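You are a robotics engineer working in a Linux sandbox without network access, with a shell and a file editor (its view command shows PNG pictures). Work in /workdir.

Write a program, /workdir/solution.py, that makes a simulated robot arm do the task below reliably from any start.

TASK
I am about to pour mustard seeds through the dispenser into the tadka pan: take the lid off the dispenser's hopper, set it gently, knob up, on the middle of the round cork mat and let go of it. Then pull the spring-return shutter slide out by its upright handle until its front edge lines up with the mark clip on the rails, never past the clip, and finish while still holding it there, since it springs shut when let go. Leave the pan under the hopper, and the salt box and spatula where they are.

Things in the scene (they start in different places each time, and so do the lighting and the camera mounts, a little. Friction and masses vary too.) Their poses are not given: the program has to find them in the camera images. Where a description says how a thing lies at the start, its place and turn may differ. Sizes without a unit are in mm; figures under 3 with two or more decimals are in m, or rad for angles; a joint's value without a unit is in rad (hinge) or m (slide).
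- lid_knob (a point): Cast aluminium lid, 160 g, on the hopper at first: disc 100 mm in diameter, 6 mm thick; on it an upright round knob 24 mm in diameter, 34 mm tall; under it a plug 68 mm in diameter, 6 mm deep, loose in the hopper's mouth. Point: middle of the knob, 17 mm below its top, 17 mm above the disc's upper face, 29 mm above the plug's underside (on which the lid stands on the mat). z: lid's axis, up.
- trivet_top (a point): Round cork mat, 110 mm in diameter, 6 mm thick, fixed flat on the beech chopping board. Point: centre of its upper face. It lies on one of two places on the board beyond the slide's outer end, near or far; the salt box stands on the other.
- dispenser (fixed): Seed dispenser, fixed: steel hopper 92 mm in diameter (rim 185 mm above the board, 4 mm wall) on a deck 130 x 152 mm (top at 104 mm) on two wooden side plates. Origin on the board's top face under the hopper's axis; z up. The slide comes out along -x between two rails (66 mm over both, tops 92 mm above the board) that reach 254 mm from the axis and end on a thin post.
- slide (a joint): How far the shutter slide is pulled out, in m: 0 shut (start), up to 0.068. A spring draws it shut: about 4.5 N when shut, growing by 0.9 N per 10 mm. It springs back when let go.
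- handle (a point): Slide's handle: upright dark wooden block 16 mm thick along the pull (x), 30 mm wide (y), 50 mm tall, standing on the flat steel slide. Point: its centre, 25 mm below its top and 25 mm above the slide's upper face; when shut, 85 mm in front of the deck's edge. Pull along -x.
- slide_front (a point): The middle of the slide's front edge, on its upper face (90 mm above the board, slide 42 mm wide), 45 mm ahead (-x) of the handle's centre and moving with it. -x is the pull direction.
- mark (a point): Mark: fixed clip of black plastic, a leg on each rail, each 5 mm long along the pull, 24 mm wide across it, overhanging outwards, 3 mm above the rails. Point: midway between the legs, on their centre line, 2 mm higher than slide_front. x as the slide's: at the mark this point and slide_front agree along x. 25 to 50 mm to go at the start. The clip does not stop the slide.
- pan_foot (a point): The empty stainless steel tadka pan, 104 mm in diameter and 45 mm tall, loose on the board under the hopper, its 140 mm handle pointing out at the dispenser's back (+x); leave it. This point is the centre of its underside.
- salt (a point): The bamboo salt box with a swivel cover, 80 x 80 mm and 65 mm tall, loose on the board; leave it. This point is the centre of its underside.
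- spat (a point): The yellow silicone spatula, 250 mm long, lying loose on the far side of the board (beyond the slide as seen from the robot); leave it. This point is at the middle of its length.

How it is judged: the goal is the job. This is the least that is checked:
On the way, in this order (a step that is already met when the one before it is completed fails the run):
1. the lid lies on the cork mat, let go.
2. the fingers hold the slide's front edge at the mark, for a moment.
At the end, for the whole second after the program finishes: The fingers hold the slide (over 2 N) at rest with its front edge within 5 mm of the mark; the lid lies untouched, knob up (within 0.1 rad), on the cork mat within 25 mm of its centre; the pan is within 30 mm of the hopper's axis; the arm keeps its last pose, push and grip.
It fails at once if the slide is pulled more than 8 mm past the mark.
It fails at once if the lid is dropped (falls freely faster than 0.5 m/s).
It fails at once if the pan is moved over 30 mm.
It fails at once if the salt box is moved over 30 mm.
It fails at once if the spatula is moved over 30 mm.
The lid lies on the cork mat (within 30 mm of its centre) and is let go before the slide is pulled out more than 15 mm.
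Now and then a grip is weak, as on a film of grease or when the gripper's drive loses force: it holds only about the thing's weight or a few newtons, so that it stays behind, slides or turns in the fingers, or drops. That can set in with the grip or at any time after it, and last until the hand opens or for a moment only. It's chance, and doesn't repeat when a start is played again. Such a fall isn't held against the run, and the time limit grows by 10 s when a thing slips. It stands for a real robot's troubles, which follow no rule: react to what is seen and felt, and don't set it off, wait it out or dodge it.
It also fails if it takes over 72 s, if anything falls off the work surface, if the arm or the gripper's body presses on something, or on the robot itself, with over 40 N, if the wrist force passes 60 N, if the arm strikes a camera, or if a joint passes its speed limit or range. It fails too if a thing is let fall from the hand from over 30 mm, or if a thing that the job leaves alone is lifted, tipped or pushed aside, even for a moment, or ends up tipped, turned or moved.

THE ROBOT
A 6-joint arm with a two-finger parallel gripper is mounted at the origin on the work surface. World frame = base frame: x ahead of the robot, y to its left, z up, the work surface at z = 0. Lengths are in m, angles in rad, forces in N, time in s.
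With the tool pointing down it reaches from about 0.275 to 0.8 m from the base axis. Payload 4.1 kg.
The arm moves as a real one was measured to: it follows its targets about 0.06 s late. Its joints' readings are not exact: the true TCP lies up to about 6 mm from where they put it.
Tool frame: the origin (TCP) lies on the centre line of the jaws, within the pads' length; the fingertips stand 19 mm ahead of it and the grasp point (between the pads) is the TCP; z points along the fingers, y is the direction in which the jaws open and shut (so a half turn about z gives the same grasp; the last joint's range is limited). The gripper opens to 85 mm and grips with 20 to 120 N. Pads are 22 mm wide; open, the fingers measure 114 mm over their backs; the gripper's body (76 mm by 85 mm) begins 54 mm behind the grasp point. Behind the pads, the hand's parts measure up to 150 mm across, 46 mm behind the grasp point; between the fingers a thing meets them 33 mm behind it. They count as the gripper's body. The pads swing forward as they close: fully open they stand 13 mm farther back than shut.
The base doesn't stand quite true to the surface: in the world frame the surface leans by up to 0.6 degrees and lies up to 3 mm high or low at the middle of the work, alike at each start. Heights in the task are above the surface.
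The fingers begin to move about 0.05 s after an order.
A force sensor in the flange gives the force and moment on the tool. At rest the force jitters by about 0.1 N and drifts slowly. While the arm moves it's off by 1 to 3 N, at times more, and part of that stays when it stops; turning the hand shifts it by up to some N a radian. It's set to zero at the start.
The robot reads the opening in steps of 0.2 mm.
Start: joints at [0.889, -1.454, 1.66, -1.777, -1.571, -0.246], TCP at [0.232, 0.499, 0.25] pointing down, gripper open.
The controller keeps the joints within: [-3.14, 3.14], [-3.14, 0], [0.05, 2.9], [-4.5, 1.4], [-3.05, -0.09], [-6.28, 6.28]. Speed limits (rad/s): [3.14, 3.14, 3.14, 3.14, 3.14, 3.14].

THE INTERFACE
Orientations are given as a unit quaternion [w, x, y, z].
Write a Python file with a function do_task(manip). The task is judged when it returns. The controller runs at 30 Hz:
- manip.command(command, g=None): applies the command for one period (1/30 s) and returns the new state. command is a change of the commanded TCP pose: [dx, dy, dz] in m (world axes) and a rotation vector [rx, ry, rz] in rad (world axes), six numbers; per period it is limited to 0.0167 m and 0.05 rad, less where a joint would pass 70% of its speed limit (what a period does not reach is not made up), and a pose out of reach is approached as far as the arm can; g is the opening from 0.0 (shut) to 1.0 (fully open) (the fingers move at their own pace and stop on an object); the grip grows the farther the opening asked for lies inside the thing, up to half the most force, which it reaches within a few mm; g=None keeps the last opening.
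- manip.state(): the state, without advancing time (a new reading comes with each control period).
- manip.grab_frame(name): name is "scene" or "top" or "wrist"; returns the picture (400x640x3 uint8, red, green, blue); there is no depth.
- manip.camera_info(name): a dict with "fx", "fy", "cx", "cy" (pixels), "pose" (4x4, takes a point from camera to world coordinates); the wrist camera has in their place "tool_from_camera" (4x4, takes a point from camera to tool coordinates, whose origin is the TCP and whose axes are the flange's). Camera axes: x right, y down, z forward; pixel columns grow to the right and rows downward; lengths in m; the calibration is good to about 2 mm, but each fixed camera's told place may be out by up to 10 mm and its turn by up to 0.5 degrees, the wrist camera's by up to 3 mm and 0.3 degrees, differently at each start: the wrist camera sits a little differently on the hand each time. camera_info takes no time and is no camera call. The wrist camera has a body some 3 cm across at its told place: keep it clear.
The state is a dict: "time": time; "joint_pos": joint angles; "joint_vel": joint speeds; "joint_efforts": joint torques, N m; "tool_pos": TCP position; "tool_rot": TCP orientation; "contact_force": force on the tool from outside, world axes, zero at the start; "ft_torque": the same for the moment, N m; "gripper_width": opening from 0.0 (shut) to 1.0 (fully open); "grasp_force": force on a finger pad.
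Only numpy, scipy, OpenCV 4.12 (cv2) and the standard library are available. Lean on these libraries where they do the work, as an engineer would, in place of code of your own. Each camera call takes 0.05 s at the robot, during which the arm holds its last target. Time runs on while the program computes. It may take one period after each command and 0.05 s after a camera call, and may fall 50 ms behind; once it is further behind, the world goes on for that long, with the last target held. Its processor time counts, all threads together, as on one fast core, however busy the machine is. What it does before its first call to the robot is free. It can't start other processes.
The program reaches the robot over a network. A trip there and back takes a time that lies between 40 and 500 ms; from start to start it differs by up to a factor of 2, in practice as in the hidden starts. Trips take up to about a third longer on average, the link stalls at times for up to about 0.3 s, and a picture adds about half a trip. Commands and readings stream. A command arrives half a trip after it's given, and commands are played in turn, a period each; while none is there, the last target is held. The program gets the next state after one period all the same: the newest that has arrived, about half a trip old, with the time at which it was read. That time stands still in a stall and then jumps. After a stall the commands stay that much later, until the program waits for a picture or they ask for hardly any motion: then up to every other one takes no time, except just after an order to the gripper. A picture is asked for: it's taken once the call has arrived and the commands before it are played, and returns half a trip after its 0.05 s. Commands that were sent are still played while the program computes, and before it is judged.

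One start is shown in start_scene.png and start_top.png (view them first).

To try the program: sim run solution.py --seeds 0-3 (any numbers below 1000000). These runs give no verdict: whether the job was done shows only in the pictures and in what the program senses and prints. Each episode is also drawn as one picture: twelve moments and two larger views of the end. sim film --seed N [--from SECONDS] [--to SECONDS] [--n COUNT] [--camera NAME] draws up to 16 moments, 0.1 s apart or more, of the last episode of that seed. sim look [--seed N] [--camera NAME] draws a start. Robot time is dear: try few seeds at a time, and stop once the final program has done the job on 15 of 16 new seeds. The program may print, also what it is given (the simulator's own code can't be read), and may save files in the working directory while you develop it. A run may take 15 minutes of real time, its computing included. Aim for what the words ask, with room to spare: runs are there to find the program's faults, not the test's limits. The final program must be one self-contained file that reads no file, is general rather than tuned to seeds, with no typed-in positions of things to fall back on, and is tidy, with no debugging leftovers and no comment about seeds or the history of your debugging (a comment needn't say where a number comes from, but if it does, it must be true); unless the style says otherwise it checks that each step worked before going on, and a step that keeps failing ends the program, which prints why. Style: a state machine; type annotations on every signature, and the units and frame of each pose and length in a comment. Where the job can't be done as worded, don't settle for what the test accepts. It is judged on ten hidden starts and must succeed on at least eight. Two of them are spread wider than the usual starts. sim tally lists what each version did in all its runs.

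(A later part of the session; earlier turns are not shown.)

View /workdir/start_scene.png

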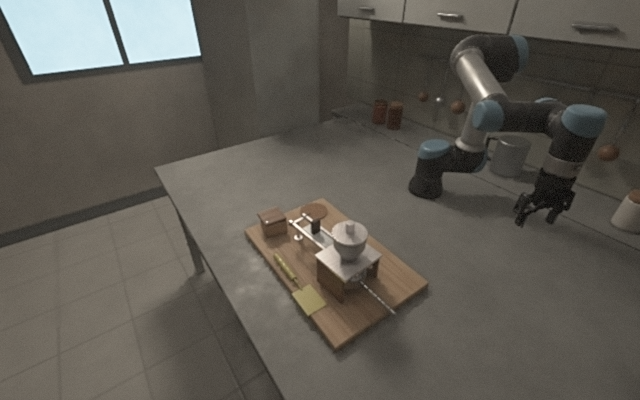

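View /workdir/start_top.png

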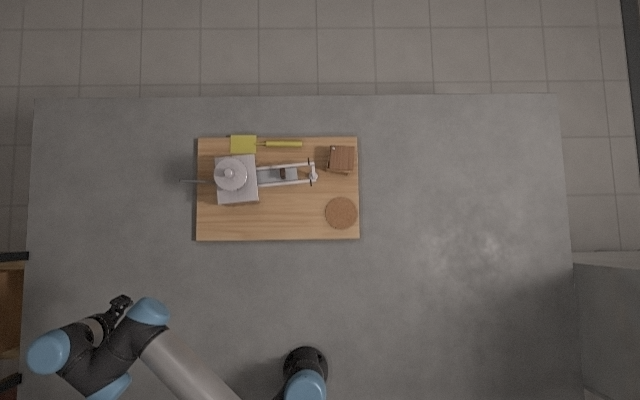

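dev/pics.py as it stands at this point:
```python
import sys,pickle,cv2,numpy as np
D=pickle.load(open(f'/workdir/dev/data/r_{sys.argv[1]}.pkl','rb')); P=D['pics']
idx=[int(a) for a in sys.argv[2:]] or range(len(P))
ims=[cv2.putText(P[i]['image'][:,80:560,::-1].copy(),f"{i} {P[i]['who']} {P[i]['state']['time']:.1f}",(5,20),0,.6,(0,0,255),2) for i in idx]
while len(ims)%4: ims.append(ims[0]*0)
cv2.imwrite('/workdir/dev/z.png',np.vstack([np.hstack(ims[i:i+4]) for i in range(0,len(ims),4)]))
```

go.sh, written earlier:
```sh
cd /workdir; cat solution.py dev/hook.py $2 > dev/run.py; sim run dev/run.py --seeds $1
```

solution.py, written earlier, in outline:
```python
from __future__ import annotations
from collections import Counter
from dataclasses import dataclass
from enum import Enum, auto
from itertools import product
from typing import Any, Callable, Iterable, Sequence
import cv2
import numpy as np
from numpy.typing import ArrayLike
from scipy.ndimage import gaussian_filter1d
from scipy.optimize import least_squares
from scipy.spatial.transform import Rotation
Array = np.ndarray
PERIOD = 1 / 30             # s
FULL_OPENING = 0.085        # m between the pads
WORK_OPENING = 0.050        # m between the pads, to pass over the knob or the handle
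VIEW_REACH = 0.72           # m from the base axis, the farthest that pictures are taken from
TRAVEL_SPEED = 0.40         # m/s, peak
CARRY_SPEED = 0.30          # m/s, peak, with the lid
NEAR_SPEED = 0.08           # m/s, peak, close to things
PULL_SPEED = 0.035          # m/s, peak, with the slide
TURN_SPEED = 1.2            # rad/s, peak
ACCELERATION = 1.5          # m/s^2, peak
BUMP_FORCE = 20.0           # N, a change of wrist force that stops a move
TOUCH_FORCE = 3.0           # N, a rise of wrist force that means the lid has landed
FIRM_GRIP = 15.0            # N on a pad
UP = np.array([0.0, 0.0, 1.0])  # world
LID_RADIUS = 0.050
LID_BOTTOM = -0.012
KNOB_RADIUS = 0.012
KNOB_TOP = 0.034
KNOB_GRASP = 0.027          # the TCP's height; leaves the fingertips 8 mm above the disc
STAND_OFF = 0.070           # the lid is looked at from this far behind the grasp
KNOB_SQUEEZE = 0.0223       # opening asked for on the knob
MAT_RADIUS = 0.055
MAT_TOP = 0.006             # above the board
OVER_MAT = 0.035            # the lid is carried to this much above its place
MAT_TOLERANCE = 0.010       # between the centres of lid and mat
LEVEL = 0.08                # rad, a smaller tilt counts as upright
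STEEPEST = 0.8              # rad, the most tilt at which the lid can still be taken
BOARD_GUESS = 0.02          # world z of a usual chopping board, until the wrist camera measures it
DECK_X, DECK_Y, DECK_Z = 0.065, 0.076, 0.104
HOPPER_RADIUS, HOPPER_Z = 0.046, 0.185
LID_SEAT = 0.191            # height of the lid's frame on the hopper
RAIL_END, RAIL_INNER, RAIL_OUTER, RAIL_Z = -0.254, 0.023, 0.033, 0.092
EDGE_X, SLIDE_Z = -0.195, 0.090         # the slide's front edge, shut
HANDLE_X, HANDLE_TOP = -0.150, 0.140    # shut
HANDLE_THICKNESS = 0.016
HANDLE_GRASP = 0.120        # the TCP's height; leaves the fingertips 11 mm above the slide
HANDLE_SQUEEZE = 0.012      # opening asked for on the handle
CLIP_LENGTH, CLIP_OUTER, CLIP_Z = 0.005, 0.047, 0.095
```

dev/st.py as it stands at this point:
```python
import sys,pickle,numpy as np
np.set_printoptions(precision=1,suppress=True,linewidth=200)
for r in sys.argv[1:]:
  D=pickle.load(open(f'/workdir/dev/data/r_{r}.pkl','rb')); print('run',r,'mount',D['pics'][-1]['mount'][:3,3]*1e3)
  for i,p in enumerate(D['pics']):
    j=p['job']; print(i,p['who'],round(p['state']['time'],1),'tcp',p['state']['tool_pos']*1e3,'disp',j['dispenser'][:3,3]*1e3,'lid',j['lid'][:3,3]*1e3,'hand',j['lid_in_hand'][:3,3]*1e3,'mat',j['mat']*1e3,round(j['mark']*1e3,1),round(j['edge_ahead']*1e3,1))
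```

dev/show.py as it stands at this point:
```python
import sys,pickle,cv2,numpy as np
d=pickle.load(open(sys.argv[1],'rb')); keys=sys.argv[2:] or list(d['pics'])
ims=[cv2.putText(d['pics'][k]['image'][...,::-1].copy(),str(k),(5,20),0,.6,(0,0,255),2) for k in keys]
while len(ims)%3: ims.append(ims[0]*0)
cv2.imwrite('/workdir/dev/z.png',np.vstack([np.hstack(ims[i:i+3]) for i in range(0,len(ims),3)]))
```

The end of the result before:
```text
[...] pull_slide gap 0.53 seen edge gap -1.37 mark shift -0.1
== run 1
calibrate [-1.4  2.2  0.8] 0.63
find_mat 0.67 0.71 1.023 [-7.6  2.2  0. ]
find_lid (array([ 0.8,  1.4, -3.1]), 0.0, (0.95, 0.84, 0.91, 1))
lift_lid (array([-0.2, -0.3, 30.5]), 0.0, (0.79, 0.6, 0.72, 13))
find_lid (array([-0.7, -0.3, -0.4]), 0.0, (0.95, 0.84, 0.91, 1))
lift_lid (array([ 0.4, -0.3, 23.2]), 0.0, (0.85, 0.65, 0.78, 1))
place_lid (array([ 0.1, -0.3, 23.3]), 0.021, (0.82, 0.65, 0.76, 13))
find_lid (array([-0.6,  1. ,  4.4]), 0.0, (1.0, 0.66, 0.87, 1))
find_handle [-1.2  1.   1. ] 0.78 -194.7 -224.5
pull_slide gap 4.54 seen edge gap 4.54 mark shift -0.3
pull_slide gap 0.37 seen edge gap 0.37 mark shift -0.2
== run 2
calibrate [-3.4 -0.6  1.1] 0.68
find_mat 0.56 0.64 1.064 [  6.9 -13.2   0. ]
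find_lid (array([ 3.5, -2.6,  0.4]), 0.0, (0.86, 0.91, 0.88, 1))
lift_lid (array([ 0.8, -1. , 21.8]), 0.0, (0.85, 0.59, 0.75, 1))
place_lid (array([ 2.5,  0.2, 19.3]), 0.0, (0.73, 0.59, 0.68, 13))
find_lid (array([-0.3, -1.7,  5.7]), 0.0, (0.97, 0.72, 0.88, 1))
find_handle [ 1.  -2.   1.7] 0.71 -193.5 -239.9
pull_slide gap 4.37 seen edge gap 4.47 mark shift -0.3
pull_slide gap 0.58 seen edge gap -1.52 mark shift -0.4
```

```bash
cd /workdir; cat > dev/end.py <<'E'
import sys,pickle; sys.path.insert(0,'/workdir')
from solution import *
out=[]
for r in sys.argv[1:]:
    P=pickle.load(open(f'/workdir/dev/data/r_{r}.pkl','rb'))['pics']; p=P[-1]; j=p['job']; T=j['dispenser']
    v=View(p['image'].astype(np.float32),p['K'],p['camera']); res=.00014
    xs=j['mark']+np.arange(-.016,.016,res); parts=[]
    for ys,z in((np.arange(-.05,-.0225,res),.095),(np.arange(-.0225,.012,res),.090)):
        g=np.stack(np.broadcast_arrays(xs,ys[:,None],z),-1); parts.append(cv2.remap(v.image,v.project(transform(T,g)).astype(np.float32),None,cv2.INTER_CUBIC))
    im=np.uint8((np.clip(np.vstack(parts),0,255)/255)**.8*255)[...,::-1].copy(); c=len(xs)//2
    cv2.line(im,(c,0),(c,215),(0,0,255)); cv2.line(im,(c,400),(c,440),(0,0,255)); cv2.putText(im,r,(5,20),0,.6,(255,0,0),2); out.append(np.pad(im,((0,4),(0,4),(0,0))))
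while len(out)%8 and len(out)>8: out.append(out[0]*0)
im=np.vstack([np.hstack(out[i:i+8]) for i in range(0,len(out),8)])
cv2.imwrite('/workdir/dev/z.png',cv2.resize(im,None,fx=2,fy=2) if len(out)<5 else im)
E
python3 dev/end.py 0 1 2
```

View /workdir/dev/z.png

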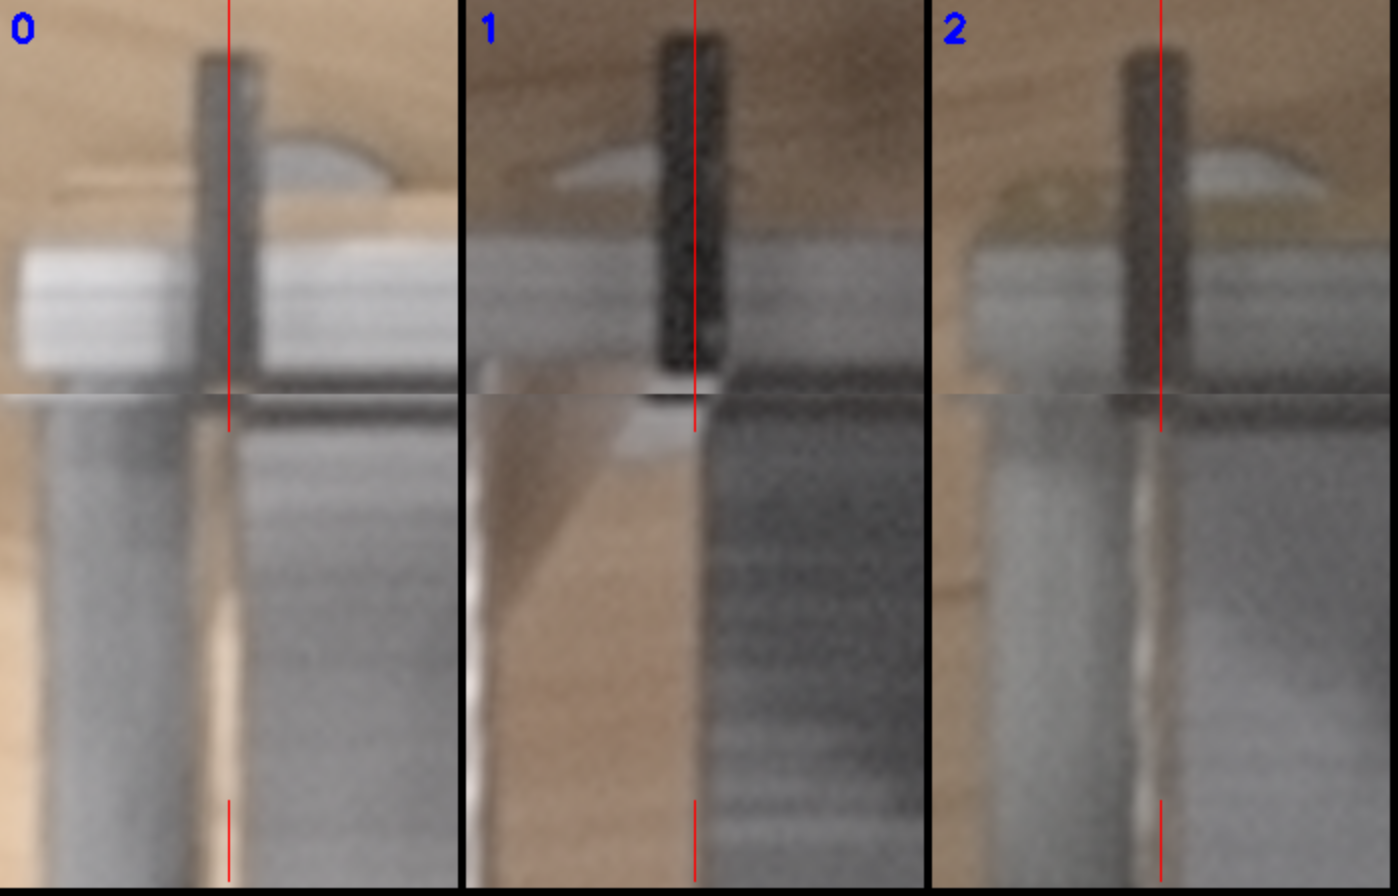

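```bash
cd /workdir; for s in $(seq 40 139); do f=$(sim look --seed $s --camera top | awk '{print $2}'); mv $f dev/looks/top_$s.png; done
cat > dev/t5.py <<'E'
import sys,time; sys.path.insert(0,'/workdir')
from solution import *
cv2.setNumThreads(1)
K=np.array([[374.21,0,316.4],[0,374.21,195],[0,0,1]])
P=np.array([[-0.0102, -0.9953,  0.0964,  0.4686],[-0.9999,  0.0094, -0.0085, -0.0297],[ 0.0076, -0.0965, -0.9953,  1.3002],[0,0,0,1]])
out=[];R=[]
class A:
    def look(s,n): return v
for s in range(140):
    bgr=cv2.imread(f'/workdir/dev/looks/top_{s}.png'); v=View(bgr[...,::-1].astype(np.float32),K,P)
    j=Job.__new__(Job); j.arm=A(); r=j.survey(); T=j.dispenser
    sc=match_dispenser(v,find_board(v),.2,[yaw_of(T)],.004)[0]
    m=transform(np.linalg.inv(T),j.mat_candidates[0]); R.append([sc,np.degrees(yaw_of(T)),*T[:2,3],*m[:2],np.hypot(*j.mat_candidates[0][:2]),face_warmth(v,make_pose(j.mat_candidates[0])),clearance(j.grasp_pose(make_pose(j.mat_candidates[0]+.012*UP)),T)])
    cv2.line(bgr,np.int32(v.project(transform(T,[0,0,.1]))),np.int32(v.project(transform(T,[-.254,0,.09]))),(0,0,255))
    for k,c in enumerate(j.mat_candidates[:2]): cv2.circle(bgr,np.int32(v.project(c)),4 if k==0 else 2,(255,0,0) if k==0 else (0,255,0),-1)
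    c=np.int32(v.project(find_board(v))); out.append(bgr[c[1]-65:c[1]+65,c[0]-95:c[0]+95])
np.set_printoptions(precision=3,suppress=True); print(np.min(R,0),np.max(R,0),sep='\n')
cv2.imwrite('/workdir/dev/z.png',np.vstack([np.hstack(out[i:i+10]) for i in range(0,140,10)]))
E
python3 dev/t5.py
cat > dev/drop.py <<'E'

_carry = Job.carry_lid; _fired = []
def carry(self):
    if _fired: return _carry(self)
    _fired.append(1); arm = self.arm; p0 = arm.target[:2, 3].copy(); n = [0]; orig = arm.step
    def st(pose, opening=None):
        if np.linalg.norm(pose[:2, 3] - p0) > DROP_AT or n[0]:
            n[0] += 1
            opening = 0.032 if n[0] < 10 else KNOB_SQUEEZE if n[0] == 10 else opening
        orig(pose, opening)
    arm.step = st
    try: return _carry(self)
    finally: del arm.step
Job.carry_lid = carry
E
(cat dev/drop.py; echo "DROP_AT=0.12") > dev/inj.py; bash dev/go.sh 1 dev/inj.py
```

View /workdir/dev/z.png

```text
seed 1: ran (20.84 s, 0.79 s of it while the program computed)
  peaks (forces smoothed over 0.04 s; joint_speed as a share of its limit): {'wrist_N': 3.68, 'joint_speed': 0.44}
  printed:
      0.0 s  CALIBRATE
      0.3 s  SURVEY
      0.9 s  FIND_DISPENSER
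      4.8 s  FIND_MAT
     10.4 s  FIND_LID
     10.8 s  GRASP_LID
     13.1 s  LIFT_LID
     13.9 s  CARRY_LID
             the lid fell on the way
     16.4 s  SEARCH_LID
    Stopped: the dispenser leaves no room for the hand at the knob
    saved 3
seed 1 drawn, picture: /workdir/pics/film_9_1.png
1 run
Traceback (most recent call last):
  File "/workdir/dev/t5.py", line 13, in <module>
    m=transform(np.linalg.inv(T),j.mat_candidates[0]); R.append([sc,np.degrees(yaw_of(T)),*T[:2,3],*m[:2],np.hypot(*j.mat_candidates[0][:2]),face_warmth(v,make_pose(j.mat_candidates[0])),clearance(j.grasp_pose(make_pose(j.mat_candidates[0]+.012*UP)),T)])
                                                                                                                                                                                                     ~~~~~~~~~~~~^^^^^^^^^^^^^^^^^^^^^^^^^^^^^^^^^^^^^^^^
  File "/workdir/solution.py", line 737, in grasp_pose
    return knob_grasp(lid, self.dispenser, yaw_of(self.dispenser))
  File "/workdir/solution.py", line 171, in knob_grasp
    raise Failure("the dispenser leaves no room for the hand at the knob")
solution.Failure: the dispenser leaves no room for the hand at the knob
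```

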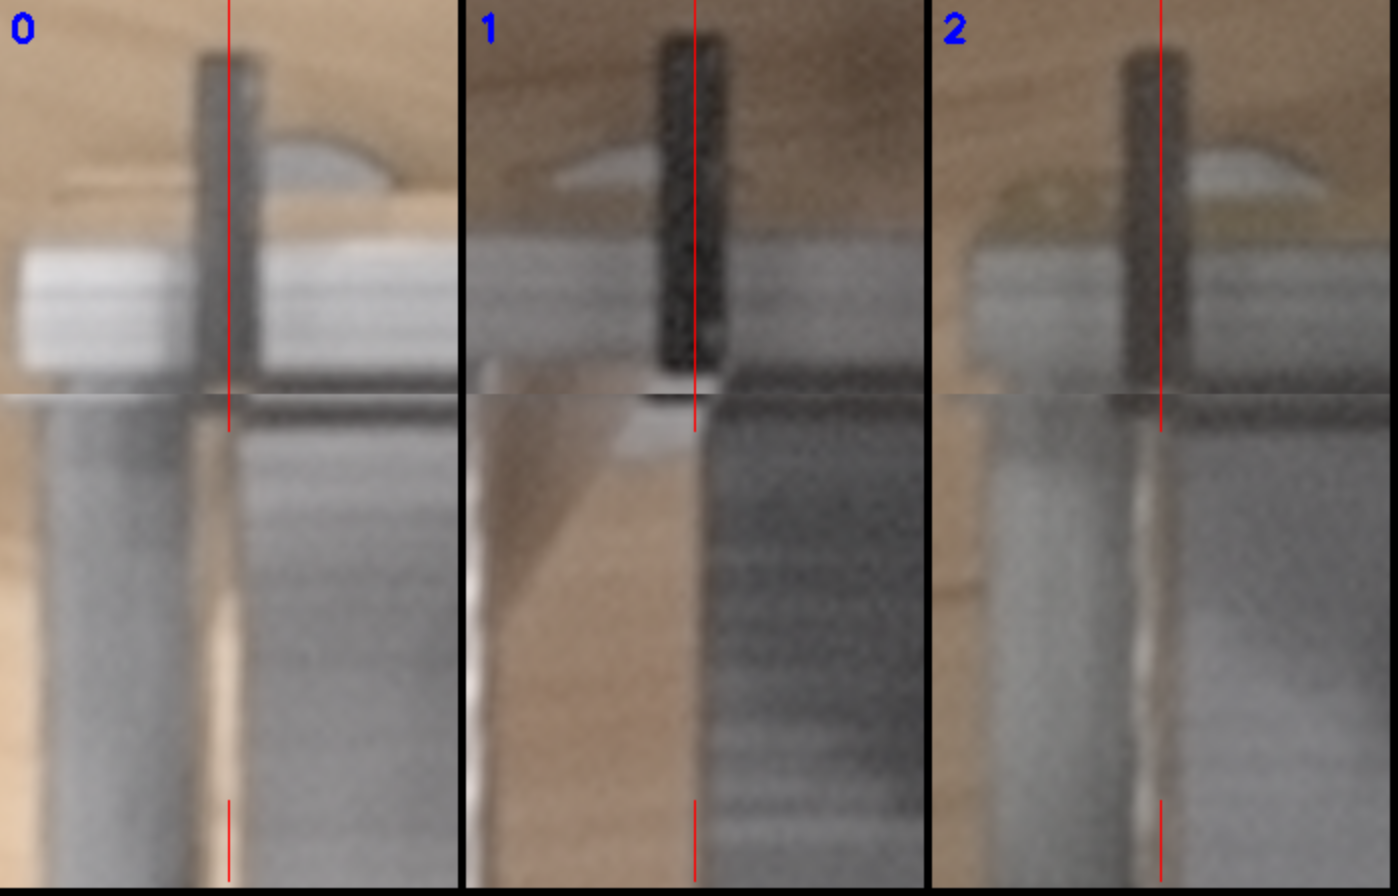

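```bash
cd /workdir; sed -i 's/,clearance(j.grasp_pose(make_pose(j.mat_candidates\[0\]+.012\*UP)),T)\]/]/' dev/t5.py; python3 dev/t5.py; cp dev/z.png dev/z2.png; python3 dev/pics.py 3 5 6 7; wc -l solution.py
```

View /workdir/dev/z2.png

View /workdir/pics/film_9_1.png

View /workdir/dev/z.png

```text
[   0.797 -177.       0.422   -0.205   -0.488   -0.186    0.425    0.132]
[  1.655 111.      0.898   0.29   -0.278   0.258   1.4     0.186]
1010 solution.py
Traceback (most recent call last):
  File "/workdir/dev/t5.py", line 18, in <module>
    cv2.imwrite('/workdir/dev/z.png',np.vstack([np.hstack(out[i:i+10]) for i in range(0,140,10)]))
                                                ~~~~~~~~~^^^^^^^^^^^^^
ValueError: all the input array dimensions except for the concatenation axis must match exactly, but along dimension 0, the array at index 0 has size 130 and the array at index 5 has size 0
```

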